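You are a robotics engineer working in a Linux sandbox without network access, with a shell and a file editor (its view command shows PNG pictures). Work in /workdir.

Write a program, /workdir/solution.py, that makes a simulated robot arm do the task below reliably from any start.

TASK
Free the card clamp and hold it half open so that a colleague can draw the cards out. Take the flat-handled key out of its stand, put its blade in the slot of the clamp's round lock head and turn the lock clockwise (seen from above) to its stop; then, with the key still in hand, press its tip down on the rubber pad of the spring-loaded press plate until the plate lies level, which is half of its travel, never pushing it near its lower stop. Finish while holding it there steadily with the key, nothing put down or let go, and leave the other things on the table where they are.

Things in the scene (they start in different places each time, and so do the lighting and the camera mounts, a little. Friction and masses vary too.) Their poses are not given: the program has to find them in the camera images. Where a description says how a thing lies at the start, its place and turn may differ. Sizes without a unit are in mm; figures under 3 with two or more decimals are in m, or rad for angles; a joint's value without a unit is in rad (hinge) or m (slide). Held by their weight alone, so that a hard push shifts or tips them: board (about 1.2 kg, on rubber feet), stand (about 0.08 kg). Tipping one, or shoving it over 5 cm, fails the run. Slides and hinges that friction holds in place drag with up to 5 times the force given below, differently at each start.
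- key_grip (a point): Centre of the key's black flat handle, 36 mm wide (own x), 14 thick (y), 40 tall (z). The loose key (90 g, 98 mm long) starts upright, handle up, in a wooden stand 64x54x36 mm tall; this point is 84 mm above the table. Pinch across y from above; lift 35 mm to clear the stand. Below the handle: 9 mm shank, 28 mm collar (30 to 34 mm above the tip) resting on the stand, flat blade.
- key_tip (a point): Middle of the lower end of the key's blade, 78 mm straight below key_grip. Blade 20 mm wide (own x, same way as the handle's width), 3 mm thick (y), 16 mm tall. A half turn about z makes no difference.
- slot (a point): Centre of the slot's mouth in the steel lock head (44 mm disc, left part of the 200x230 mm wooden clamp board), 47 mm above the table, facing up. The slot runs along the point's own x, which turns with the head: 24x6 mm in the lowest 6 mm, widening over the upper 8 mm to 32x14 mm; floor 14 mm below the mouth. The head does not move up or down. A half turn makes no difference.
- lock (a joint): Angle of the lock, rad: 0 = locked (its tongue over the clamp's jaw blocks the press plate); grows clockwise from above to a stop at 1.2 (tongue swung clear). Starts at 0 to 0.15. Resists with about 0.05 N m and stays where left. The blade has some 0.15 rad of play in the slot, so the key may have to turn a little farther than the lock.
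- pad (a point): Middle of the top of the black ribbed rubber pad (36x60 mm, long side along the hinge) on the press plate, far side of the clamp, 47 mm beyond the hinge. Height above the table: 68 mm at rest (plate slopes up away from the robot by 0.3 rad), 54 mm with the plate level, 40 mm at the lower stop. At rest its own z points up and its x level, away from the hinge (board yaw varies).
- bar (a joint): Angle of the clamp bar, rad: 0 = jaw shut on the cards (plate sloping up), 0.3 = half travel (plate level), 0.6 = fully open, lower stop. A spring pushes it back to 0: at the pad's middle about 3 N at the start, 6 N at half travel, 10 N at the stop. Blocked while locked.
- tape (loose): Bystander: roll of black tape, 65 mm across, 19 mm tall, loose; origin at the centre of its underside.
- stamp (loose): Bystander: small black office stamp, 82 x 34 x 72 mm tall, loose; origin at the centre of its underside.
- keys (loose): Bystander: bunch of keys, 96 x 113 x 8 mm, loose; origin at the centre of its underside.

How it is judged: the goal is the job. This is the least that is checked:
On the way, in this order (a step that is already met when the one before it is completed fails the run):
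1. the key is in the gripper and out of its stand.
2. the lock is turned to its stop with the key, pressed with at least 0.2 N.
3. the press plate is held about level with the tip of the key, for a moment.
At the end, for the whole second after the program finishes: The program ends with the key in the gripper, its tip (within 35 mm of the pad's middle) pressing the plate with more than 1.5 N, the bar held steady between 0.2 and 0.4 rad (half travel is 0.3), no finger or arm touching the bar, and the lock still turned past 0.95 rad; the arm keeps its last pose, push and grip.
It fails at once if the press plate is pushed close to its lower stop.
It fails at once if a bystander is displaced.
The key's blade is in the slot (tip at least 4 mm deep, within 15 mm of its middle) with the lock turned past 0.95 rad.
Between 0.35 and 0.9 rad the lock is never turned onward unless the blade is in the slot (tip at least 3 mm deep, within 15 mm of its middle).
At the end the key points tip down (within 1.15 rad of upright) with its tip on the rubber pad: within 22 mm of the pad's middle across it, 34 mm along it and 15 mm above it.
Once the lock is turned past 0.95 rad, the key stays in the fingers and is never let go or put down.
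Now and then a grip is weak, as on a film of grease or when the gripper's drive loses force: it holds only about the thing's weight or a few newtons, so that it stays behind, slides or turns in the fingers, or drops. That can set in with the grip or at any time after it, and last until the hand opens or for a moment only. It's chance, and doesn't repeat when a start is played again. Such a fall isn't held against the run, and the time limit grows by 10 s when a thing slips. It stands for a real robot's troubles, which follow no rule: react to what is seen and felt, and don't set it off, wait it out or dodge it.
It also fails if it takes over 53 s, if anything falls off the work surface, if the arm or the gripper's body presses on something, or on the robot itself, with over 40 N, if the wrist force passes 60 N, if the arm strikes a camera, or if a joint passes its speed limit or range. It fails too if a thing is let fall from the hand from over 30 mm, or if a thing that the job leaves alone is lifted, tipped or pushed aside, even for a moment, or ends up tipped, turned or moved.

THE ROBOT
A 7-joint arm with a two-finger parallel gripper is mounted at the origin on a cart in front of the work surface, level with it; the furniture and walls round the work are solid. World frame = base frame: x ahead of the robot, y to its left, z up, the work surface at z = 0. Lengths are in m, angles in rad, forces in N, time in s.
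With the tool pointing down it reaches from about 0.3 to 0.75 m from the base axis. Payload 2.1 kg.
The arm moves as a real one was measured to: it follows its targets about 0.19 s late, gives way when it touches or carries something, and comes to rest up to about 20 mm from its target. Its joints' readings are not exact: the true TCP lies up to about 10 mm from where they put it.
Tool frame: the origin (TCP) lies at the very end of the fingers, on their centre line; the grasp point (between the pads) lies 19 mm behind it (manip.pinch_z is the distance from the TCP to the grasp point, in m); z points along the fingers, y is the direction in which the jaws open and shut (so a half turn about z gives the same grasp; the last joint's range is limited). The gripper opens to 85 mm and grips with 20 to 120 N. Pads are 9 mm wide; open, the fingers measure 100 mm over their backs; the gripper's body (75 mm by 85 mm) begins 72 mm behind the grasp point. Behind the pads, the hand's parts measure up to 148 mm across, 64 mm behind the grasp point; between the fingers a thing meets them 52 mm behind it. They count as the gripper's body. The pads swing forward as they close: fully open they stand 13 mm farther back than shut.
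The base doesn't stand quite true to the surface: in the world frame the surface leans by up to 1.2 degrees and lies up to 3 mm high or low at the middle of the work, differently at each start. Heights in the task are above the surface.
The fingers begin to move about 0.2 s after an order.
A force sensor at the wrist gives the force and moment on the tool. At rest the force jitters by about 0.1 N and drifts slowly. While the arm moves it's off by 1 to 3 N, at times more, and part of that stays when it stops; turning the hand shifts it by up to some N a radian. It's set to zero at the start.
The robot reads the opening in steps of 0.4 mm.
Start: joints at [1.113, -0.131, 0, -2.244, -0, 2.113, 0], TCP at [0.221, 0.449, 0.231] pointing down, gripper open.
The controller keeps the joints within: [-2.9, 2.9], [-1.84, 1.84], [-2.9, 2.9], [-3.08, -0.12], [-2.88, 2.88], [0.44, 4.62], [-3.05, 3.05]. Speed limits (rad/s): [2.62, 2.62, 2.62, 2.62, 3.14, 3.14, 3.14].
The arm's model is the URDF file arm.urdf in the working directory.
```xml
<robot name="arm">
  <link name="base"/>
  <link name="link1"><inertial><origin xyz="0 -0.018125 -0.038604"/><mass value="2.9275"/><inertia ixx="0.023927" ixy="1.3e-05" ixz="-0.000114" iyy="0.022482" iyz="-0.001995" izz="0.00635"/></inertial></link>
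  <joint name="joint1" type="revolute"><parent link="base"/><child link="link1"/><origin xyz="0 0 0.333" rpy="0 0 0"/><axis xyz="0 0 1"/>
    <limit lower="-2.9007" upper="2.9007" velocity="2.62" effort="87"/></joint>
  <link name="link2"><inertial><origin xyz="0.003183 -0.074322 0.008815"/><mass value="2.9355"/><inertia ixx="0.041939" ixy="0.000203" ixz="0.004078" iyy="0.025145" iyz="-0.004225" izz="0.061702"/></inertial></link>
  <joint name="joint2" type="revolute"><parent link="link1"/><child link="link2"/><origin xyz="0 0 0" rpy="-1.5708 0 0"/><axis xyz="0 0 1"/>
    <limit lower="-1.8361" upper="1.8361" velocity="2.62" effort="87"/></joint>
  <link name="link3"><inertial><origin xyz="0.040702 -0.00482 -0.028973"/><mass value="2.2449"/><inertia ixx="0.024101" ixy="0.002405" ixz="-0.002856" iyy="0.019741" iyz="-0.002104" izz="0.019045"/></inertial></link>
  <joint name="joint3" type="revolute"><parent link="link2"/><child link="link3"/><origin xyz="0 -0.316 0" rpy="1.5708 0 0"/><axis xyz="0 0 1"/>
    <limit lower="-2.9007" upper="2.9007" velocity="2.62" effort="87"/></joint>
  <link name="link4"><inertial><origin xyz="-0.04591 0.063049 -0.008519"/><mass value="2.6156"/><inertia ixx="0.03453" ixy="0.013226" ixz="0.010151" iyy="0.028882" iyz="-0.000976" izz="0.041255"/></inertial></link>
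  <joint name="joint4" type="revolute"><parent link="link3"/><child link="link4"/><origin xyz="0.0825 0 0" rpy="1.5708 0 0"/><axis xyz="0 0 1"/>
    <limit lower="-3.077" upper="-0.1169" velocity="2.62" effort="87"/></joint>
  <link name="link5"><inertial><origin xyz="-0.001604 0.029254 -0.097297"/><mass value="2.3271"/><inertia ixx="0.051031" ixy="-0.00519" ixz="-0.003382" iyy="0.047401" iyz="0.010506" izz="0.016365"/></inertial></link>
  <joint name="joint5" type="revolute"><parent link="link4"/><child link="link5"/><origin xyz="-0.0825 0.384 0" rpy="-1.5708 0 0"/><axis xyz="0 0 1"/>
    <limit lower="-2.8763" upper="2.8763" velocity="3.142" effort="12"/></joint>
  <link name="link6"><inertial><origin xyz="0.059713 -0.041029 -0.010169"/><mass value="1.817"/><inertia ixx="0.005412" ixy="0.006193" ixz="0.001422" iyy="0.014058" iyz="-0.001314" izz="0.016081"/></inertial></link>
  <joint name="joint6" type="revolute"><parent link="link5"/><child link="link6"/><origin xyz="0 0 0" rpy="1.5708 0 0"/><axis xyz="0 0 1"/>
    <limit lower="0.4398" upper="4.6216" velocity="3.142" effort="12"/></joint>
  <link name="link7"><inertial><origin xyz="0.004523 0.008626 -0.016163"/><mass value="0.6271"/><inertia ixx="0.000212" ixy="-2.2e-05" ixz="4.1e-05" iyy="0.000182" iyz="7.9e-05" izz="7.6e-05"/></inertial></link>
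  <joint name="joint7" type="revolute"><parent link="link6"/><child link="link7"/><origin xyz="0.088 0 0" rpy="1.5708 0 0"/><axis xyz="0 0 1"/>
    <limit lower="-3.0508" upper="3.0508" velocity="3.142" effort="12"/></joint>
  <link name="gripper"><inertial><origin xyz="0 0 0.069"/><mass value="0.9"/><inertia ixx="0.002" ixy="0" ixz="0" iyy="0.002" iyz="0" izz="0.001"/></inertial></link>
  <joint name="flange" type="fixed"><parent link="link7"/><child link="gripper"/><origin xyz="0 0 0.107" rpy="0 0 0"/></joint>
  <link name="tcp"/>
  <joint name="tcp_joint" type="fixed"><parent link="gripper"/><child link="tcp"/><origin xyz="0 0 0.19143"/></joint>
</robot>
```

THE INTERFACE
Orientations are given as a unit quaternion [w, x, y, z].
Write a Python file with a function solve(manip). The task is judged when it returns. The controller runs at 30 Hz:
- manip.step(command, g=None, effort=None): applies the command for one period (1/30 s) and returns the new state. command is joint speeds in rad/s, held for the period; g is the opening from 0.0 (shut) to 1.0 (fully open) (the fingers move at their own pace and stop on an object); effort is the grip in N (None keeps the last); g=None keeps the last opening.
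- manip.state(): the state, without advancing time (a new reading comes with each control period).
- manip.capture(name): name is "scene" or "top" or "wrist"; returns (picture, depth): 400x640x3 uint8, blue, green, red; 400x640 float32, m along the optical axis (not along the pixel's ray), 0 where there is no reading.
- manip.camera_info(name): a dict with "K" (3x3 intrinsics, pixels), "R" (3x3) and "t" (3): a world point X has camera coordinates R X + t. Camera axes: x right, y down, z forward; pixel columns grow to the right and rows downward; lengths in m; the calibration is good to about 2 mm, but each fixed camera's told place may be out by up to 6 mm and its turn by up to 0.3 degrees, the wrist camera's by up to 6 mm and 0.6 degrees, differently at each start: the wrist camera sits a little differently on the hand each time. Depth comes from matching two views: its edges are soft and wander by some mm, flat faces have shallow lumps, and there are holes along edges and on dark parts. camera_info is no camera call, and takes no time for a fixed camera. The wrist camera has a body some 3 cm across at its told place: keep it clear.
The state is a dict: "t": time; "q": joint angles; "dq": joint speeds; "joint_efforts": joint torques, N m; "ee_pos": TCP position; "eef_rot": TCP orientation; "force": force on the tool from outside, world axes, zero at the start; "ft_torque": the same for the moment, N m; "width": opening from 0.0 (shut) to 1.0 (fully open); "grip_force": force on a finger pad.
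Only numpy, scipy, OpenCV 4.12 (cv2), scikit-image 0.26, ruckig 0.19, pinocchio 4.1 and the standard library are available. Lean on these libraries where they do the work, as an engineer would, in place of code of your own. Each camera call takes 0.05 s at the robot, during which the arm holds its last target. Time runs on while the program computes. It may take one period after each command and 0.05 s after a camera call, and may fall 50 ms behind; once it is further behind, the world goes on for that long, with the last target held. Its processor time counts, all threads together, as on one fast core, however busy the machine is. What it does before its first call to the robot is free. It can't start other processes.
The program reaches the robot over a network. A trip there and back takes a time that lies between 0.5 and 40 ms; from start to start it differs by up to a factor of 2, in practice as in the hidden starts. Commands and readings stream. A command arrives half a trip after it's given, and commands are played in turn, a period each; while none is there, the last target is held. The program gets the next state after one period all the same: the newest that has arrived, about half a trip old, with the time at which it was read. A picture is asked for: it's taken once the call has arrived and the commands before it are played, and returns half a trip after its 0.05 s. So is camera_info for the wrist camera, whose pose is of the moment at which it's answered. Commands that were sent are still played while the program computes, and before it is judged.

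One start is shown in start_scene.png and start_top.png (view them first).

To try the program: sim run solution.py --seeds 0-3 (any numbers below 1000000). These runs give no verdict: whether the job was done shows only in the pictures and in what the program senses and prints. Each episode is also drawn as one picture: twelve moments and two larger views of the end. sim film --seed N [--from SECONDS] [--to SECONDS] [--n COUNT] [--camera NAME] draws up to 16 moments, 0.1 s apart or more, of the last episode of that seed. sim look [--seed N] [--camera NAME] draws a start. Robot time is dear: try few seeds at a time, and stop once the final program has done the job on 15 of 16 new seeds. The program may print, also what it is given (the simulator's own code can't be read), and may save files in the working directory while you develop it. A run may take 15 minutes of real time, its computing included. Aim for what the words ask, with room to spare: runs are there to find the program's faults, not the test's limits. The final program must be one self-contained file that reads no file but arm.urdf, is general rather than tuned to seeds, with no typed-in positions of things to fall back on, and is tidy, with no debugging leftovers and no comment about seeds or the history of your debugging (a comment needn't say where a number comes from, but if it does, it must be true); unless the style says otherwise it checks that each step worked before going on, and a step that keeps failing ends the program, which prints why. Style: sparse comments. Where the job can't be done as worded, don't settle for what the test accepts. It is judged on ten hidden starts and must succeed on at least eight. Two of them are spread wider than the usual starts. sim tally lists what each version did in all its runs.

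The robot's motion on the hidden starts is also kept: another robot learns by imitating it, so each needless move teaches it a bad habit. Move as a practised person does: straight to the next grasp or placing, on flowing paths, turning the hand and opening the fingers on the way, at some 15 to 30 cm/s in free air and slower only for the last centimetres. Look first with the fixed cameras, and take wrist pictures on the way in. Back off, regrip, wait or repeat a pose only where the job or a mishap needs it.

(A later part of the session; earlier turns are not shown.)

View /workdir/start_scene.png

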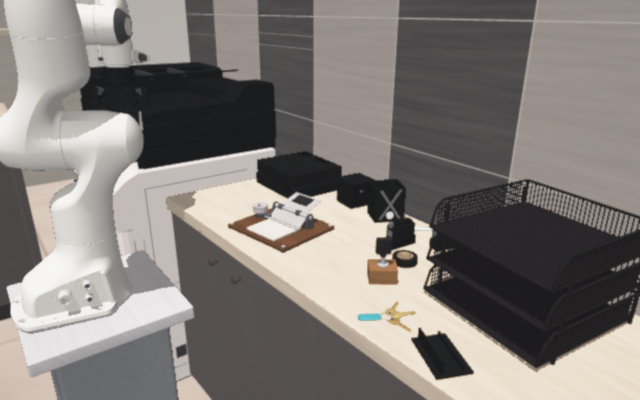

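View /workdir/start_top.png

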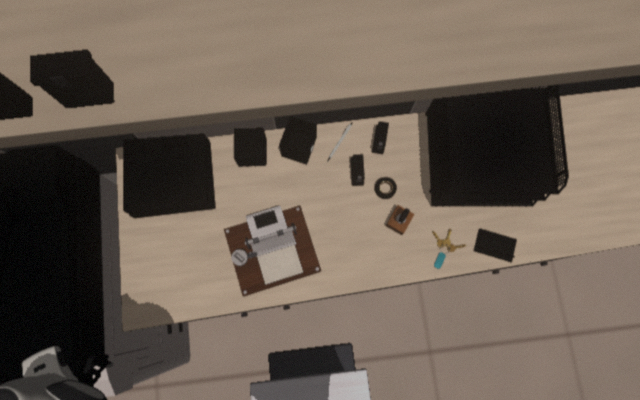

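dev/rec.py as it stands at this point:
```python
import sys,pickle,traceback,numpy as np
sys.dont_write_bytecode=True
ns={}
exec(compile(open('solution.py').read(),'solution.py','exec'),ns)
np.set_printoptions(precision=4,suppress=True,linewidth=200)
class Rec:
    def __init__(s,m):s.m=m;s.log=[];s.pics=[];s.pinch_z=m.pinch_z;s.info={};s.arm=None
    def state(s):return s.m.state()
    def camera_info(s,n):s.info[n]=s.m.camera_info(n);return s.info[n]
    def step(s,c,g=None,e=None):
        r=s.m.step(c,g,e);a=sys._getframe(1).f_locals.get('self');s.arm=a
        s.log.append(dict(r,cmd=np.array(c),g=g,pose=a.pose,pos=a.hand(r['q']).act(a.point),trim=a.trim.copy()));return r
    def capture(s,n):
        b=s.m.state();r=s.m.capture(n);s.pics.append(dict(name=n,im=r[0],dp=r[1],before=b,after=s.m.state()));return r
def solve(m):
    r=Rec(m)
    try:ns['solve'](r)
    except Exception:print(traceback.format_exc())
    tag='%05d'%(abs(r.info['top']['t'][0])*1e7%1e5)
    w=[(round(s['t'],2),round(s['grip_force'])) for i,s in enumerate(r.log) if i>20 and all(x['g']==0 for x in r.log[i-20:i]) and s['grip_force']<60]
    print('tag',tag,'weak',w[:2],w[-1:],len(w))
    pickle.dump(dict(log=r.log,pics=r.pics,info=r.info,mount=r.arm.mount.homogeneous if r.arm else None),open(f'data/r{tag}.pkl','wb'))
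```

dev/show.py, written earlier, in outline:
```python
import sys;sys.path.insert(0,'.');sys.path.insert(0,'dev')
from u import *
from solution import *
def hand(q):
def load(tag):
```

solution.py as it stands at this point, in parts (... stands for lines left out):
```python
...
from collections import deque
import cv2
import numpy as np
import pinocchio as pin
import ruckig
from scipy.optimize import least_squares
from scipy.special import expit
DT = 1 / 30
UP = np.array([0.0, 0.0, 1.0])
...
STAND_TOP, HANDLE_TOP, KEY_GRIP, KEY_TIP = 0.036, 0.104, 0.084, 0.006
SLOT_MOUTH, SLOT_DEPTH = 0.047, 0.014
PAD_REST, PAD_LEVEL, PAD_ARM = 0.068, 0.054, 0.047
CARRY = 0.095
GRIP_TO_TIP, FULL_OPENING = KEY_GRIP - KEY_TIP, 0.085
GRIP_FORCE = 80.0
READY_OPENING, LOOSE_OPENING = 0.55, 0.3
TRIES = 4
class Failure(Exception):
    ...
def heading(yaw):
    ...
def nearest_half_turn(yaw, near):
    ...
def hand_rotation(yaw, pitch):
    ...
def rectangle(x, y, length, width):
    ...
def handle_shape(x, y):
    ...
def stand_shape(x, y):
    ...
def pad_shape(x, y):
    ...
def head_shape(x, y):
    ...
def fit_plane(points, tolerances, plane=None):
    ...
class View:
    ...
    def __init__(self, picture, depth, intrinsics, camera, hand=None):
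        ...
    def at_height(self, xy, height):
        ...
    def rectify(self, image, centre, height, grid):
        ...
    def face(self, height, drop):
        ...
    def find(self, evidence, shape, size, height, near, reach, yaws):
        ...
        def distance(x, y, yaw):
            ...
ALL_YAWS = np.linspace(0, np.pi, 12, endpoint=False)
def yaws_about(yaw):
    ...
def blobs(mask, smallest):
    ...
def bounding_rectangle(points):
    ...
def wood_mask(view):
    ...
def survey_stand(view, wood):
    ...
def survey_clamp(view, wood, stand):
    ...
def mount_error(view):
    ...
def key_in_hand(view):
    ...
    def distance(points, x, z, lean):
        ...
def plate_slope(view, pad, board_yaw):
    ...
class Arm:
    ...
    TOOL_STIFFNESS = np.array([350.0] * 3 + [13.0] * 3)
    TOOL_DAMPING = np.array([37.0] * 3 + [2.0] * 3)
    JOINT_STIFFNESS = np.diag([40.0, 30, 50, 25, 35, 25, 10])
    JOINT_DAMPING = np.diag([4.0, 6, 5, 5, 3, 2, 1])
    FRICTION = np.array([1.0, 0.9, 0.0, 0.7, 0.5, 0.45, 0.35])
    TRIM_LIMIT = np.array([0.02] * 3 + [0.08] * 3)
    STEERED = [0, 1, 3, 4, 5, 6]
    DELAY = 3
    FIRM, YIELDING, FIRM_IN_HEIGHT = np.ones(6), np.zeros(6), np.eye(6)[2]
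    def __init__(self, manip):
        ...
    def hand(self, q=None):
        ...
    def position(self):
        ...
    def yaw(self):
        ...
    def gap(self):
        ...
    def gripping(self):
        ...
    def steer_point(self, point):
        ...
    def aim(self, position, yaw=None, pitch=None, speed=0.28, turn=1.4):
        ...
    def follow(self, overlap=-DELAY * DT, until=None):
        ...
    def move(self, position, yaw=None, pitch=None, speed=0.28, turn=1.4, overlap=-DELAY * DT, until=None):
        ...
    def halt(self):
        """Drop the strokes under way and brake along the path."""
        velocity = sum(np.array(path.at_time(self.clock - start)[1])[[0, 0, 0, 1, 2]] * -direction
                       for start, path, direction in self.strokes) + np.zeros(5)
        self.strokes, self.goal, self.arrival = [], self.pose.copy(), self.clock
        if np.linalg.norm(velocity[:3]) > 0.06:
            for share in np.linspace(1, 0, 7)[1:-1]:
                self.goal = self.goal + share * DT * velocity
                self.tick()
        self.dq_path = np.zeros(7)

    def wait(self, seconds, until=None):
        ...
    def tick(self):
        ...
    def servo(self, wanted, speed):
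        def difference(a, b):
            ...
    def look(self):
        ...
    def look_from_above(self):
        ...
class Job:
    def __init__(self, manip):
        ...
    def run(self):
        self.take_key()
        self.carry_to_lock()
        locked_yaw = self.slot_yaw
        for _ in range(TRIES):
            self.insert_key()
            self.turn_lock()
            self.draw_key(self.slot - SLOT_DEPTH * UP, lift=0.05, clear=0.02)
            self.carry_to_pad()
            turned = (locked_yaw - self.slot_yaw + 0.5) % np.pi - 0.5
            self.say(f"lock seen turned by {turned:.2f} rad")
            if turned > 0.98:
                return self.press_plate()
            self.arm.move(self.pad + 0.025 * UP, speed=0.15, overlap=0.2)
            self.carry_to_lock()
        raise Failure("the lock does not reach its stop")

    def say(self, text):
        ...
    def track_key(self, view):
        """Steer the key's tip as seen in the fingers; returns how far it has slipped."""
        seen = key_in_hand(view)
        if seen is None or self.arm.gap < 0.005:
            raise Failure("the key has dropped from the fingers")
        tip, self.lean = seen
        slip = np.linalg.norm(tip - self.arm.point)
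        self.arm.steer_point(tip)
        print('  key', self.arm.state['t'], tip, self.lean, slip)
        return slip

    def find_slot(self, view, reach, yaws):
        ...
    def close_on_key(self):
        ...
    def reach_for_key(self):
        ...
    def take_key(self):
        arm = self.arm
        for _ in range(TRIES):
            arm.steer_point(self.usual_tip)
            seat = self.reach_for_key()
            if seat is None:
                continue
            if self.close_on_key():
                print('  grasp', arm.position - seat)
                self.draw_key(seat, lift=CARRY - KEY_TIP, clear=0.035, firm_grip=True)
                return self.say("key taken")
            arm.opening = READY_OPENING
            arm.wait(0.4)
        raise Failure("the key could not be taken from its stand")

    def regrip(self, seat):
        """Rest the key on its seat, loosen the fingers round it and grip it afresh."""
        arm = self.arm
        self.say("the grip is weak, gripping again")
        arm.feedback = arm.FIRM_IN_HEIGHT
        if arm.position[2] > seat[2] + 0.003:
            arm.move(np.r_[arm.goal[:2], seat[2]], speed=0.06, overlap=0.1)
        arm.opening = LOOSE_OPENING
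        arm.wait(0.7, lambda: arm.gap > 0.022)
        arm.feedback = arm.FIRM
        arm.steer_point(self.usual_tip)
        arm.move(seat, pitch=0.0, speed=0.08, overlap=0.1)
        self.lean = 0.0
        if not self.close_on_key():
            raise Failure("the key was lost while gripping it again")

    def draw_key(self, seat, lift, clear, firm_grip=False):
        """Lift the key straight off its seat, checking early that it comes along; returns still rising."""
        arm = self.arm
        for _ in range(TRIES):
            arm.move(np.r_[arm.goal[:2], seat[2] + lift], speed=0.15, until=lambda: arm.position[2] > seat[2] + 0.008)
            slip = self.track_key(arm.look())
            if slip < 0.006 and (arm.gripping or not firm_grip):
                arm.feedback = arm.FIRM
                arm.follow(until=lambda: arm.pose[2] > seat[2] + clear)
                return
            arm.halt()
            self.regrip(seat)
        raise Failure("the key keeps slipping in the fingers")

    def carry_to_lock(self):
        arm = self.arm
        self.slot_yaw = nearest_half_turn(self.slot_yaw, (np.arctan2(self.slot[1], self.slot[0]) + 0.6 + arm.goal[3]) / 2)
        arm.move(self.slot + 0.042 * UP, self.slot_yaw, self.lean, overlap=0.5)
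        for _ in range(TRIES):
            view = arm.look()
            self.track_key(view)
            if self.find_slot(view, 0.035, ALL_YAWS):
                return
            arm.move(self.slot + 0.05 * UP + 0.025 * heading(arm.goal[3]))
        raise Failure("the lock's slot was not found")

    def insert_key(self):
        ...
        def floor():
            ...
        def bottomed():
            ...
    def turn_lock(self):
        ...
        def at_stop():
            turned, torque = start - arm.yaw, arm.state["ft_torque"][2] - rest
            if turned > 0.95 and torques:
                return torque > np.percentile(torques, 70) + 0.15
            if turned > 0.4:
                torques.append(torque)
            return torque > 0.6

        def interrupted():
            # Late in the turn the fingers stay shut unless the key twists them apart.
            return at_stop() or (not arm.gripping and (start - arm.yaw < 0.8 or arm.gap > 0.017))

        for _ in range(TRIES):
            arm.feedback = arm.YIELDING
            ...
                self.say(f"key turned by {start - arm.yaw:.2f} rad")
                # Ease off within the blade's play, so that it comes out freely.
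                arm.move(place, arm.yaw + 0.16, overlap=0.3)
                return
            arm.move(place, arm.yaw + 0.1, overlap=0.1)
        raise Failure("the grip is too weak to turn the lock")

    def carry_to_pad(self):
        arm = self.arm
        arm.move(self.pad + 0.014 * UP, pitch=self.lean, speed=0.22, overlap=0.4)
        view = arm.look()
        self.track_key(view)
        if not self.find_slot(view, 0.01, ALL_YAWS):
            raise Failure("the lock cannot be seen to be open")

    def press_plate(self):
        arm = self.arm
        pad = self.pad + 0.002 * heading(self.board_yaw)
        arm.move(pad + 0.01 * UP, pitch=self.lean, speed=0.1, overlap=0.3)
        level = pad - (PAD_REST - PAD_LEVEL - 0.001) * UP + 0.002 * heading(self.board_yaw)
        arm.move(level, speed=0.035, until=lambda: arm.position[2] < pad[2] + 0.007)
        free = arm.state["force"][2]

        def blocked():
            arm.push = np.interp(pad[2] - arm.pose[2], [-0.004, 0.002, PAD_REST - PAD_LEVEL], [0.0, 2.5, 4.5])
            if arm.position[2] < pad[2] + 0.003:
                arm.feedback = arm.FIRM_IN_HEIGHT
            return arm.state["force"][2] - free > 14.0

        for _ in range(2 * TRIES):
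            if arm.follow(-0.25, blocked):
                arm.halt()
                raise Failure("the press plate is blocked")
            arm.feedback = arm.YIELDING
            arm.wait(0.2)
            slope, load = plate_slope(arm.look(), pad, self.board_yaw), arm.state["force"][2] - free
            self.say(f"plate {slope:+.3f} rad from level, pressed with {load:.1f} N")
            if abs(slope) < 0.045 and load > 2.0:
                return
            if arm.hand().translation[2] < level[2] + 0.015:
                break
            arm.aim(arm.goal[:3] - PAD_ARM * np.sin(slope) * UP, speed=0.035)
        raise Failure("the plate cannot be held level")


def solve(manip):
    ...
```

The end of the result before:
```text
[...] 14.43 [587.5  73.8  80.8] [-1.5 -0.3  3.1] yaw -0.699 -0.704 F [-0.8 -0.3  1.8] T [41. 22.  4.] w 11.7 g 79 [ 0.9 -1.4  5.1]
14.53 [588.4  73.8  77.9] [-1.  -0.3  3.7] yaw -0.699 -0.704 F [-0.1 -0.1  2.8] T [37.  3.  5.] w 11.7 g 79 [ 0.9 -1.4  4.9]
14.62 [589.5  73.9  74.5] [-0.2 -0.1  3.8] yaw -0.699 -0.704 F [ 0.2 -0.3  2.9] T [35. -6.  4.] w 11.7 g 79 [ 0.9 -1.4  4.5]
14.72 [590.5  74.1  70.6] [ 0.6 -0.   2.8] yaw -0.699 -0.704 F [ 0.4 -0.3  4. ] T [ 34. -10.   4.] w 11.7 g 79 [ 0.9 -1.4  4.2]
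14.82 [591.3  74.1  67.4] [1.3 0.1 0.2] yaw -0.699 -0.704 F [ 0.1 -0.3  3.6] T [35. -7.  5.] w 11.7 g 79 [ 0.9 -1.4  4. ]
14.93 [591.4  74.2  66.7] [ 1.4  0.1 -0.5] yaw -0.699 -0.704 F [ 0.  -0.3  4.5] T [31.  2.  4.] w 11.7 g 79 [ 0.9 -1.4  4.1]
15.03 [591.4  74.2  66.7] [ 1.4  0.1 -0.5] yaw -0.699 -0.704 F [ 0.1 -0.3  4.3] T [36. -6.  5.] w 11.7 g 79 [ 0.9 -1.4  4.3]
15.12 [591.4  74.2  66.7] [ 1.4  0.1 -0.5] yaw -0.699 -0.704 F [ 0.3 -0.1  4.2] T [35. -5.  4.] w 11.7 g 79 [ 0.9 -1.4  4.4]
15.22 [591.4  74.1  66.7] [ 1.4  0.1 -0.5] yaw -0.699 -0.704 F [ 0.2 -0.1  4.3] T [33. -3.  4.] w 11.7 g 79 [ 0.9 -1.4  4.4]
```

```bash
cd /workdir; python - <<'E'
s=open('solution.py').read()
def sub(a,b,new):
    global s
    i=s.index(a);j=s.index(b,i);s=s[:i]+new+s[j:]
sub('    def draw_key','    def carry_to_lock','''    def draw_key(self, seat, depth, lift, renew_weak_grip):
        """Ease the key out of a hole, checking that it comes along; returns while still rising."""
        arm = self.arm

        def weak():
            return renew_weak_grip and not arm.gripping

        for _ in range(TRIES):
            arm.move(np.r_[arm.goal[:2], seat[2] + 0.02], speed=0.1, until=lambda: weak() or arm.position[2] > seat[2] + 0.006)
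            if not weak() and self.track_key(arm.look()) < 0.004 and not weak():
                arm.feedback = arm.FIRM
                arm.move(np.r_[arm.goal[:2], seat[2] + lift], speed=0.18, until=lambda: arm.pose[2] > seat[2] + depth + 0.005)
                return
            arm.halt()
            self.regrip(seat)
        raise Failure("the key keeps slipping in the fingers")

''')
s=s.replace("lift=0.05, clear=0.02)","SLOT_DEPTH, lift=0.05, renew_weak_grip=False)").replace("lift=CARRY - KEY_TIP, clear=0.035, firm_grip=True)","STAND_TOP - KEY_TIP, lift=CARRY - KEY_TIP, renew_weak_grip=True)")
s=s.replace("slip = np.linalg.norm(tip - self.arm.point)","slip = np.linalg.norm((tip - self.arm.point) * [0.5, 0.0, 1.0])")
sub('        def interrupted():','    def carry_to_pad','''        def weak():
            # Late in the turn the fingers stay shut unless the key twists them apart.
            return arm.gap > 0.017 or (not arm.gripping and start - arm.yaw < 0.7)

        def interrupted():
            return at_stop() or weak()

        for _ in range(TRIES):
            if weak():
                self.regrip(self.slot - SLOT_DEPTH * UP)
            arm.feedback = arm.YIELDING
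            place = np.r_[arm.goal[:2], arm.position[2] - 0.001]
            if start - arm.yaw < 0.9:
                arm.move(place, start - 1.05, turn=1.3, overlap=0.35, until=interrupted)
            arm.move(place, start - 1.85, turn=0.45, until=interrupted)
            done = at_stop() or not weak()
            arm.halt()
            if done:
                self.say(f"key turned by {start - arm.yaw:.2f} rad")
                # Ease off within the blade's play, so that it comes out freely.
                arm.move(place, arm.yaw + 0.16, overlap=0.3)
                return
        raise Failure("the grip is too weak to turn the lock")

''')
s=s.replace("if np.linalg.norm(velocity[:3]) > 0.06:","if np.linalg.norm(velocity[:3]) > 0.06 or abs(velocity[3]) > 0.6:")
s=s.replace("(PAD_REST - PAD_LEVEL - 0.001)","(PAD_REST - PAD_LEVEL)")
s=s.replace("""        if arm.position[2] > seat[2] + 0.003:
            arm.move(np.r_[arm.goal[:2], seat[2]], speed=0.06, overlap=0.1)
""","""        if max(arm.position[2], arm.goal[2]) > seat[2] + 0.002:
            arm.move(np.r_[arm.goal[:2], seat[2] + 0.001], speed=0.06, overlap=0.15)
""")
open('solution.py','w').write(s)
E
sim run dev/rec.py --seeds 10-17 | grep -v "^      \(slot\|key\|stand\|handle\|grasp\)\|printed\|drawn"
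```

```text
seed 10: ran (15.03 s)
  peaks (forces smoothed over 0.04 s; joint_speed as a share of its limit): {'wrist_N': 9.2, 'joint_speed': 0.43}
      5.5 s: key taken
      8.4 s: blade 14 mm deep
     10.4 s: key turned by 1.39 rad
     12.2 s: lock seen turned by 1.13 rad
     13.7 s: plate +0.031 rad from level, pressed with 5.7 N
    tag 45053 weak [] [] 0
seed 11: ran (15.07 s)
  peaks (forces smoothed over 0.04 s; joint_speed as a share of its limit): {'wrist_N': 8.12, 'joint_speed': 0.42}
      5.4 s: key taken
      8.3 s: blade 15 mm deep
     10.5 s: key turned by 1.44 rad
     12.2 s: lock seen turned by 1.18 rad
     13.8 s: plate +0.027 rad from level, pressed with 5.4 N
    tag 75838 weak [] [] 0
seed 12: ran (14.17 s)
  peaks (forces smoothed over 0.04 s; joint_speed as a share of its limit): {'wrist_N': 8.38, 'joint_speed': 0.43}
      5.0 s: key taken
      7.6 s: blade 14 mm deep
      9.6 s: key turned by 1.36 rad
     11.3 s: lock seen turned by 1.15 rad
     12.9 s: plate +0.026 rad from level, pressed with 5.5 N
    tag 34587 weak [] [] 0
seed 13: ran (14.22 s)
  peaks (forces smoothed over 0.04 s; joint_speed as a share of its limit): {'wrist_N': 4.13, 'joint_speed': 0.43}
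      5.1 s: key taken
      7.6 s: blade 14 mm deep
      9.7 s: key turned by 1.43 rad
     11.4 s: lock seen turned by 1.09 rad
     12.9 s: plate +0.023 rad from level, pressed with 5.3 N
    tag 07301 weak [(4.58, 53), (4.61, 47)] [(12.88, 44)] 242
seed 14: ran (16.14 s)
  peaks (forces smoothed over 0.04 s; joint_speed as a share of its limit): {'wrist_N': 9.82, 'joint_speed': 0.43}
      5.3 s: key taken
      7.9 s: blade 14 mm deep
      8.6 s: the grip is weak, gripping again
     11.6 s: key turned by 1.58 rad
     13.3 s: lock seen turned by 1.11 rad
     14.8 s: plate +0.022 rad from level, pressed with 5.7 N
    tag 61595 weak [(8.41, 41), (8.44, 17)] [(8.64, 12)] 8
seed 15: ran (15.3 s)
  peaks (forces smoothed over 0.04 s; joint_speed as a share of its limit): {'wrist_N': 8.67, 'joint_speed': 0.43}
      5.8 s: key taken
      8.8 s: blade 13 mm deep
     10.7 s: key turned by 1.31 rad
     12.4 s: lock seen turned by 1.11 rad
     14.0 s: plate +0.019 rad from level, pressed with 6.0 N
    tag 57548 weak [] [] 0
seed 16: ran (14.69 s)
  peaks (forces smoothed over 0.04 s; joint_speed as a share of its limit): {'wrist_N': 9.53, 'joint_speed': 0.44}
      5.3 s: key taken
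      8.0 s: blade 14 mm deep
     10.1 s: key turned by 1.45 rad
     11.8 s: lock seen turned by 1.20 rad
     13.4 s: plate +0.012 rad from level, pressed with 5.3 N
    tag 56402 weak [] [] 0
seed 17: ran (14.97 s)
  peaks (forces smoothed over 0.04 s; joint_speed as a share of its limit): {'wrist_N': 8.38, 'joint_speed': 0.43}
      5.3 s: key taken
      8.6 s: blade 14 mm deep
     10.4 s: key turned by 1.29 rad
     12.2 s: lock seen turned by 1.06 rad
     13.7 s: plate +0.020 rad from level, pressed with 5.5 N
    tag 45450 weak [] [] 0
8 run
```

```bash
cd /workdir; python dev/show.py 61595 7.8 12.3 2; echo;  python dev/show.py 07301 4.3 13 9
python - <<'E'
import sys;sys.path.insert(0,'dev')
from show import *
np.set_printoptions(precision=4)
for t in('07301','61595'):
  print([ (round(v.t,1),np.r_[key_in_hand(v)]) for v in load(t)['views'][4:]])
E
```

View /workdir/m.png

```text
7.81 [521.  103.6  42.3] [-0.4 -0.3  3.7] yaw 0.712 0.713 F [-0.1  0.3 -0.8] T [-2.  2.  0.] w 11.7 g 78 [1.1 2.2 4.2]
7.88 [520.6 103.5  38.5] [-0.9 -0.4  2.9] yaw 0.712 0.713 F [-0.5  0.5 -0.5] T [ 4.  8. -0.] w 11.7 g 78 [1.2 2.2 4.2]
7.94 [520.4 103.4  34.9] [-1.1 -0.5  2. ] yaw 0.712 0.713 F [-2.8 -0.2 13.2] T [-0. 71.  1.] w 11.7 g 81 [1.3 2.3 4.2]
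8.01 [521.1 103.8  35.1] [-0.3 -0.1  2.2] yaw 0.711 0.714 F [-1.7  1.2  4.4] T [29. 68.  2.] w 11.7 g 79 [1.3 2.3 4.2]
8.07 [521.2 104.   35.1] [-0.3  0.1  2.2] yaw 0.704 0.714 F [-1.   0.6  4. ] T [11. 40.  1.] w 11.7 g 79 [1.3 2.3 4.2]
8.14 [521.2 104.   35.1] [-0.3  0.   2.2] yaw 0.685 0.711 F [-0.8  1.   3.6] T [21. 42.  2.] w 11.7 g 79 [1.3 2.3 4.2]
8.21 [521.2 104.   35.1] [-0.3  0.1  2.2] yaw 0.651 0.695 F [-1.4  1.6  3.5] T [46. 59.  3.] w 11.7 g 79 [1.3 2.3 4.2]
8.28 [521.2 104.3  35.2] [-0.3  0.4  2.2] yaw 0.602 0.664 F [-1.9  1.5  3.6] T [49. 74.  4.] w 11.7 g 79 [1.3 2.3 4.2]
8.34 [521.1 104.8  35.2] [-0.3  0.9  2.1] yaw 0.537 0.615 F [0.  0.8 2.5] T [ 3. 14.  1.] w 11.7 g 80 [1.3 2.3 4.2]
8.41 [521.2 105.   35.2] [-0.2  1.1  2. ] yaw 0.459 0.550 F [-1.3  0.9 -0.2] T [40. 39.  5.] w 12.8 g 41 [1.3 2.3 4.2]
8.47 [520.9 105.4  35. ] [-0.5  1.5  1.8] yaw 0.381 0.470 F [-1.   0.8  0.4] T [20. 28.  7.] w 13.9 g 13 [1.3 2.3 4.2]
8.54 [520.9 105.7  35. ] [-0.5  1.7  1.7] yaw 0.332 0.384 F [-0.1 -0.2 -0.4] T [ 6. -3. 10.] w 14.6 g 13 [1.3 2.3 4.2]
8.61 [521.2 105.8  35.1] [-0.3  1.9  1.8] yaw 0.310 0.322 F [ 0.3 -0.2 -0.8] T [-14. -20.  12.] w 15.3 g 12 [1.3 2.3 4.2]
8.68 [521.3 105.7  35.1] [-0.1  1.8  1.8] yaw 0.310 0.294 F [ 0.6 -0.4 -0.5] T [-18. -23.  13.] w 15.6 g 12 [1.3 2.3 3.9]
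8.74 [521.5 105.8  35.2] [0.  1.9 1.9] yaw 0.310 0.292 F [ 0.5 -0.4 -0.5] T [-20. -17.  13.] w 15.6 g 12 [1.3 2.3 3.6]
8.81 [521.7 105.8  35.2] [0.3 1.9 1.9] yaw 0.310 0.292 F [ 0.1 -0.4  0. ] T [-15.  -8.  13.] w 15.6 g 12 [1.3 2.3 3.3]
8.88 [521.8 105.8  35.1] [0.4 1.9 1.8] yaw 0.310 0.292 F [-0.1  0.2  0. ] T [ 1.  1. -0.] w 23.8 g 0 [1.3 2.3 3. ]
8.94 [520.1 105.3  33.9] [0.4 2.  1.4] yaw 0.310 0.292 F [-0.3  0.2 -0.1] T [ 1.  1. -0.] w 25.6 g 0 [1.2 2.  2.7]
9.01 [520.  105.3  33.5] [-0.1  1.8  0.4] yaw 0.310 0.292 F [-0.1  0.1 -0. ] T [ 0.  1. -0.] w 25.6 g 0 [1.1 1.8 2.4]
9.07 [520.  105.3  33.2] [-0.8  1.6 -0.9] yaw 0.310 0.295 F [-0.7  0.3 -0.3] T [-0.  7.  0.] w 25.6 g 0 [1.1 1.5 2.3]
9.14 [521.4 105.5  33.3] [ 0.1  1.6 -1.6] yaw 0.310 0.299 F [-0.2 -0.  -0.4] T [ 0.  2. -0.] w 25.6 g 0 [1.1 1.3 2.3]
9.21 [522.6 105.5  33.5] [ 1.2  1.6 -1.5] yaw 0.310 0.302 F [ 0.2  0.2 -0.1] T [ 0. -1.  1.] w 25.6 g 0 [1.1 1.1 2.5]
9.28 [523.5 105.3  33.6] [ 2.   1.4 -1.4] yaw 0.310 0.304 F [0.2 0.2 0.2] T [ 2. -3.  0.] w 25.6 g 0 [0.9 0.9 2.7]
9.34 [523.5 105.1  33.7] [ 2.1  1.2 -1.3] yaw 0.310 0.305 F [-0.2  0.2 -0. ] T [1. 2. 1.] w 25.6 g 0 [0.7 0.7 3. ]
9.41 [523.5 104.9  34. ] [ 2.   1.  -1.1] yaw 0.310 0.306 F [ 0.1 -0.8 -0.2] T [-22. -12.   1.] w 17.1 g 2 [0.4 0.6 3.2]
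9.47 [522.7 105.2  34.3] [ 1.2  1.3 -0.7] yaw 0.310 0.307 F [-0.2  0.  -0.5] T [-14.   7.   7.] w 13.5 g 69 [0.3 0.5 3.3]
9.54 [522.6 105.1  34.3] [ 1.2  1.2 -0.7] yaw 0.307 0.308 F [-0.1  0.4 -0.9] T [10. -4.  7.] w 13.5 g 69 [0.3 0.5 3.3]
9.61 [522.6 105.1  34.3] [ 1.2  1.2 -0.7] yaw 0.295 0.308 F [-0.1  0.4 -1. ] T [ 9. -4.  7.] w 13.5 g 69 [0.3 0.5 3.3]
9.68 [522.6 105.1  34.3] [ 1.2  1.2 -0.6] yaw 0.269 0.306 F [ 0.2  0.5 -1. ] T [ 8. -4.  8.] w 13.5 g 69 [0.3 0.5 3.3]
9.74 [522.6 105.1  34.3] [ 1.1  1.2 -0.5] yaw 0.227 0.289 F [-0.1  0.3 -1.1] T [ 1. -3. 14.] w 13.5 g 70 [0.3 0.5 3.3]
9.81 [522.6 105.1  34.3] [ 1.2  1.2 -0.3] yaw 0.169 0.253 F [-0.1 -0.1 -1. ] T [-12.  -2.  18.] w 13.5 g 71 [0.3 0.5 3.3]
9.88 [522.6 105.1  34.3] [ 1.1  1.2 -0.1] yaw 0.098 0.198 F [-0.7 -0.7 -1.1] T [-29.   2.  18.] w 13.5 g 71 [0.3 0.5 3.3]
9.94 [522.6 105.1  34.3] [1.2 1.2 0.2] yaw 0.019 0.127 F [-0.5 -0.9 -0.9] T [-34.   9.  19.] w 13.5 g 71 [0.3 0.5 3.3]
10.01 [522.6 105.   34.3] [1.2 1.1 0.4] yaw -0.063 0.045 F [-0.9 -1.2 -1. ] T [-35.  18.  19.] w 13.5 g 71 [0.3 0.5 3.3]
10.07 [522.6 104.9  34.3] [1.2 1.  0.6] yaw -0.141 -0.040 F [-1.  -1.1 -0.3] T [-40.  29.  20.] w 13.5 g 72 [0.3 0.5 3.3]
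10.14 [522.6 104.8  34.3] [1.2 0.9 0.9] yaw -0.209 -0.123 F [-1.1 -1.6  0.9] T [-47.  40.  19.] w 13.5 g 72 [0.3 0.5 3.3]
10.21 [522.6 104.8  34.3] [1.2 0.9 1. ] yaw -0.263 -0.196 F [-2.  -1.4  1.1] T [-54.  51.  18.] w 13.5 g 72 [0.3 0.5 3.3]
10.28 [522.6 104.8  34.3] [1.1 0.9 1.1] yaw -0.305 -0.255 F [-2.  -1.2  1.8] T [-62.  60.  19.] w 13.5 g 72 [0.3 0.5 3.3]
10.34 [522.6 104.7  34.3] [1.1 0.8 1.2] yaw -0.340 -0.297 F [-2.  -1.9  1.9] T [-67.  68.  19.] w 13.5 g 72 [0.3 0.5 3.3]
10.41 [522.6 104.7  34.3] [1.1 0.8 1.2] yaw -0.373 -0.330 F [-2.1 -2.   2.2] T [-66.  70.  20.] w 13.5 g 72 [0.3 0.5 3.3]
10.47 [522.6 104.7  34.3] [1.1 0.8 1.2] yaw -0.404 -0.360 F [-2.5 -1.7  2.1] T [-68.  76.  19.] w 13.5 g 72 [0.3 0.5 3.3]
10.54 [522.5 104.7  34.3] [1.1 0.8 1.2] yaw -0.434 -0.389 F [-2.4 -1.8  2.8] T [-68.  76.  20.] w 13.5 g 72 [0.3 0.5 3.3]
10.61 [522.5 104.7  34.3] [1.1 0.7 1.2] yaw -0.464 -0.418 F [-2.5 -2.   2.9] T [-69.  76.  20.] w 13.5 g 72 [0.3 0.5 3.3]
10.68 [522.5 104.6  34.3] [1.  0.7 1.2] yaw -0.494 -0.447 F [-2.4 -1.7  2.8] T [-69.  79.  19.] w 13.5 g 72 [0.3 0.5 3.3]
10.74 [522.4 104.6  34.2] [1.  0.7 1.2] yaw -0.524 -0.477 F [-2.2 -1.7  2.8] T [-70.  79.  19.] w 13.5 g 72 [0.3 0.5 3.3]
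10.81 [522.4 104.6  34.2] [1.  0.7 1.1] yaw -0.554 -0.506 F [-2.5 -1.8  3.3] T [-71.  81.  20.] w 13.5 g 72 [0.3 0.5 3.3]
10.88 [522.4 104.6  34.2] [0.9 0.7 1.1] yaw -0.584 -0.536 F [-2.5 -1.6  3.5] T [-71.  84.  20.] w 13.5 g 72 [0.3 0.5 3.3]
10.94 [522.3 104.6  34.2] [0.9 0.7 1.1] yaw -0.614 -0.566 F [-2.6 -1.6  4. ] T [-72.  86.  20.] w 13.5 g 72 [0.3 0.5 3.3]
11.01 [522.3 104.6  34.2] [0.9 0.6 1.1] yaw -0.644 -0.596 F [-2.3 -1.5  4. ] T [-72.  86.  20.] w 13.5 g 72 [0.3 0.5 3.3]
11.07 [522.3 104.5  34.2] [0.8 0.6 1.1] yaw -0.674 -0.626 F [-2.4 -1.9  4.3] T [-73.  88.  20.] w 13.5 g 72 [0.3 0.5 3.3]
11.14 [522.2 104.5  34.2] [0.8 0.6 1.1] yaw -0.704 -0.656 F [-2.9 -1.8  4.5] T [-73.  91.  20.] w 13.5 g 72 [0.3 0.5 3.3]
11.21 [522.2 104.5  34.2] [0.7 0.6 1.1] yaw -0.734 -0.686 F [-2.8 -1.9  4.3] T [-74.  93.  20.] w 13.5 g 72 [0.3 0.5 3.3]
11.28 [522.2 104.5  34.2] [0.7 0.6 1.1] yaw -0.764 -0.716 F [-2.8 -2.   4.7] T [-73.  94.  20.] w 13.5 g 72 [0.3 0.5 3.3]
11.34 [522.1 104.5  34.2] [0.7 0.6 1.1] yaw -0.794 -0.746 F [-2.9 -2.   5.1] T [-74.  96.  20.] w 13.5 g 72 [0.3 0.5 3.3]
11.41 [522.1 104.5  34.1] [0.6 0.6 1.1] yaw -0.824 -0.776 F [-3.  -1.7  5.2] T [-75.  97.  20.] w 13.5 g 72 [0.3 0.5 3.3]
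11.47 [522.1 104.5  34.2] [0.6 0.6 1.1] yaw -0.854 -0.806 F [-3.  -2.   4.7] T [-73.  97.  20.] w 13.5 g 72 [0.3 0.5 3.3]
11.54 [522.  104.5  34.1] [0.6 0.6 1.1] yaw -0.884 -0.836 F [-3.3 -2.1  5.2] T [-69.  95.  25.] w 13.5 g 73 [0.3 0.5 3.3]
11.61 [522.  104.5  34.2] [0.6 0.5 1.1] yaw -0.914 -0.864 F [-2.8 -1.7  5.2] T [-77.  93.  36.] w 13.5 g 76 [0.3 0.5 3.3]
11.68 [522.  104.5  34.2] [0.6 0.5 1.1] yaw -0.913 -0.891 F [-2.8 -2.1  5.3] T [-81.  95.  48.] w 13.5 g 79 [0.3 0.5 3.3]
11.74 [522.  104.4  34.2] [0.6 0.5 1.1] yaw -0.906 -0.901 F [-2.8 -1.9  5. ] T [-72.  95.  48.] w 13.5 g 79 [0.3 0.5 3.3]
11.81 [522.  104.3  34.2] [0.6 0.4 1.1] yaw -0.888 -0.898 F [-2.7 -1.4  4.8] T [-59.  95.  45.] w 13.5 g 78 [0.3 0.5 3.3]
11.88 [522.  104.3  34.2] [0.6 0.4 1.1] yaw -0.856 -0.883 F [-2.8 -1.   4.5] T [-56.  92.  36.] w 13.5 g 76 [0.3 0.5 3.3]
11.94 [522.  104.3  34.2] [0.6 0.4 1.1] yaw -0.818 -0.854 F [-2.6 -1.1  4.1] T [-50.  82.  22.] w 13.5 g 73 [0.3 0.5 3.3]
12.01 [522.  104.3  34.2] [0.6 0.4 1.1] yaw -0.778 -0.816 F [-1.8 -1.2  3.8] T [-46.  50.  11.] w 13.5 g 70 [0.3 0.5 3.3]
12.07 [522.  104.3  34.2] [0.6 0.4 0.9] yaw -0.743 -0.775 F [-1.  -1.2  3. ] T [-41.  19.   3.] w 13.5 g 68 [0.3 0.5 3.3]
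12.14 [522.1 104.3  34.2] [ 0.6  0.4 -0.1] yaw -0.718 -0.738 F [-0.1 -0.1  2.2] T [-15.  -3.   1.] w 13.5 g 68 [0.3 0.5 3.3]
12.21 [522.2 104.3  34.5] [ 0.8  0.4 -2.5] yaw -0.707 -0.711 F [ 0.   0.3 -1.1] T [ 2. -5.  1.] w 13.5 g 68 [0.3 0.5 3.3]
12.28 [522.8 104.5  35.6] [ 1.3  0.6 -5.6] yaw -0.704 -0.697 F [ 0.1  0.2 -1.6] T [ 2. -7.  0.] w 13.5 g 68 [0.3 0.5 3.3]

4.44 [ 470.9 -192.6   13. ] [ 0.3 -1.3 -1.7] yaw -0.221 -0.218 F [ 0.8  0.4 -0.9] T [ 2. -3. -2.] w 11.7 g 78 [2.3 1.6 4.3]
4.80 [ 473.  -193.2   30. ] [ 1.8 -1.8 -1.8] yaw -0.221 -0.218 F [ 0.3  0.6 -0.8] T [ 6.  4. -3.] w 12.4 g 44 [2.  2.2 5.2]
5.10 [ 472.5 -192.8   43.1] [  1.2  -1.5 -12.7] yaw -0.221 -0.218 F [ 0.6  0.1 -2.8] T [ 4.  0. -3.] w 12.4 g 44 [1.5 2.7 5.1]
5.40 [ 477.6 -184.5   90. ] [-1.9 -9.1 -5.7] yaw -0.190 -0.200 F [-0.2 -1.2 -0.5] T [-11.   4.  -2.] w 12.4 g 44 [1.2 3.  5.7]
5.70 [ 502.9 -126.3  101.7] [ -9.2 -13.6   0.8] yaw -0.069 -0.092 F [ 0.3  0.4 -1.4] T [ 1.  3. -2.] w 12.4 g 44 [1.1 3.  5.5]
6.00 [542.1 -54.5  97.4] [ -8.6 -16.3  -2. ] yaw 0.075 0.050 F [ 0.5  0.8 -0.4] T [ 0. -1. -1.] w 12.4 g 44 [1.2 2.8 5.6]
6.35 [586.7  30.2  97. ] [-1.  -1.7 -0.7] yaw 0.210 0.199 F [ 1.2  2.1 -1.1] T [19. -6. -0.] w 12.4 g 44 [1.2 2.8 5.8]
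6.65 [602.3  56.7  86.6] [-2.5 -4.6  4.7] yaw 0.331 0.298 F [ 0.6  0.6 -1.2] T [ 3. -2. -1.] w 12.4 g 44 [0.6 2.3 6. ]
7.00 [605.1  63.3  64.7] [-1.4  0.5  1.3] yaw 0.371 0.368 F [ 0.7 -0.  -1.5] T [-2.  1. -1.] w 12.4 g 44 [1.2 2.7 6.1]
7.30 [607.6  64.8  55.2] [-0.4  0.8  4.8] yaw 0.381 0.379 F [ 0.3  0.6 -0.8] T [-0.  4. -1.] w 12.4 g 44 [1.2 2.3 5.4]
7.60 [607.6  64.6  39.4] [-0.4  0.6  0.7] yaw 0.381 0.379 F [0.1 0.9 3.9] T [26. 11.  0.] w 12.8 g 45 [1.7 1.9 5.2]
7.90 [608.9  64.7  39.4] [0.9 0.7 0.5] yaw 0.271 0.340 F [0.5 0.5 1.4] T [ 1.  2. -1.] w 12.8 g 44 [1.7 1.9 5.2]
8.20 [609.   64.8  39.4] [1.  0.9 0.4] yaw -0.087 0.016 F [ 0.5 -0.8  1. ] T [-34.  -5.  16.] w 12.8 g 44 [1.7 1.9 5.2]
8.50 [609.1  64.6  39.5] [1.1 0.7 0.2] yaw -0.471 -0.380 F [-0.1 -0.2 -0.1] T [-37.  12.  14.] w 12.8 g 44 [1.7 1.9 5.2]
8.80 [609.1  64.5  39.6] [1.1 0.5 0.1] yaw -0.691 -0.655 F [-0.3 -0.4  0.2] T [-38.  25.  14.] w 12.8 g 44 [1.7 1.9 5.2]
9.10 [609.   64.4  39.6] [1.  0.5 0.1] yaw -0.829 -0.790 F [-0.2 -0.7  0.7] T [-34.  31.  13.] w 12.8 g 44 [1.7 1.9 5.2]
9.40 [608.7  64.7  39.7] [0.7 0.7 0.2] yaw -0.964 -0.924 F [ 0.2 -0.  -0.4] T [-21.  16.  13.] w 12.8 g 43 [1.7 1.9 5.2]
9.70 [608.2  65.1  39.9] [0.2 1.2 0.4] yaw -1.099 -1.056 F [ 1.1 -0.2 -0.7] T [-15.   5.  31.] w 12.8 g 49 [1.7 1.9 5.2]
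10.00 [608.1  65.3  39.9] [0.1 1.3 0.5] yaw -1.023 -1.064 F [ 0.6 -0.  -0.5] T [-11.   9.  24.] w 13.1 g 41 [1.7 1.9 5.2]
10.30 [608.3  65.3  40.2] [ 0.3  1.4 -3.2] yaw -0.898 -0.905 F [ 0.2 -0.1 -1.6] T [-18.  20.  -1.] w 12.8 g 43 [1.7 1.9 5.2]
10.66 [612.5  65.2  59.1] [ 4.1  1.8 -2.1] yaw -0.896 -0.893 F [ 1.   0.1 -0.4] T [ 2. -7. -4.] w 12.8 g 43 [1.7 1.9 5.2]
10.96 [614.4  61.5  71.4] [-3.5 13.3 -9.7] yaw -0.896 -0.899 F [ 0.   2.2 -1.6] T [19.  4. -5.] w 12.8 g 43 [0.7 1.1 5.7]
11.26 [640.9   9.9  92.7] [-9.2 13.5  2.3] yaw -0.896 -0.903 F [1.6 0.7 0.7] T [ 1. -4. -3.] w 12.8 g 43 [0.8 0.5 5.9]
11.61 [673.  -35.8  86.6] [-0.3  4.  -0.6] yaw -0.896 -0.898 F [ 1.4 -0.1 -1.3] T [-2. -8. -3.] w 12.8 g 43 [0.5 0.7 6. ]
11.91 [674.4 -40.2  78.7] [-2.   2.6  3.3] yaw -0.896 -0.898 F [ 1.2  0.8 -1.1] T [ 7. -4. -4.] w 12.8 g 43 [ 0.1 -1.1  6.5]
12.21 [677.7 -43.5  69.5] [ 0.5 -0.6  4.6] yaw -0.896 -0.900 F [1.6 1.6 3.3] T [ 25. -27.  -3.] w 12.8 g 44 [ 0.2 -1.3  5.2]
12.51 [679.7 -43.6  61.1] [ 2.1 -0.7 -0.5] yaw -0.896 -0.900 F [1.4 1.3 4.4] T [ 30. -19.  -3.] w 12.8 g 44 [ 0.2 -1.3  4.6]
12.81 [679.7 -43.6  61.1] [ 2.1 -0.6 -0.5] yaw -0.896 -0.900 F [1.5 1.4 3.9] T [ 30. -26.  -3.] w 12.8 g 44 [ 0.2 -1.3  4.8]
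[(4.7, array([ 0.0006,  0.    ,  0.0589, -0.0198])), (6.3, array([ 0.0014,  0.    ,  0.059 , -0.0114])), (6.9, array([ 0.0005,  0.    ,  0.059 , -0.0201])), (10.6, array([ 0.0012,  0.    ,  0.0585, -0.0175])), (11.4, array([ 0.0012,  0.    ,  0.0585, -0.0173])), (12.9, array([-0.0009,  0.    ,  0.0583, -0.0391]))]
[(4.9, array([ 0.0021,  0.    ,  0.0585, -0.0112])), (6.6, array([ 0.0022,  0.    ,  0.0584, -0.0116])), (7.2, array([ 0.0019,  0.    ,  0.0584, -0.0133])), (12.5, array([-0.0019,  0.    ,  0.0583, -0.0058])), (13.3, array([-0.0024,  0.    ,  0.0584, -0.0106])), (14.8, array([-0.0026,  0.    ,  0.0584, -0.0127]))]
```

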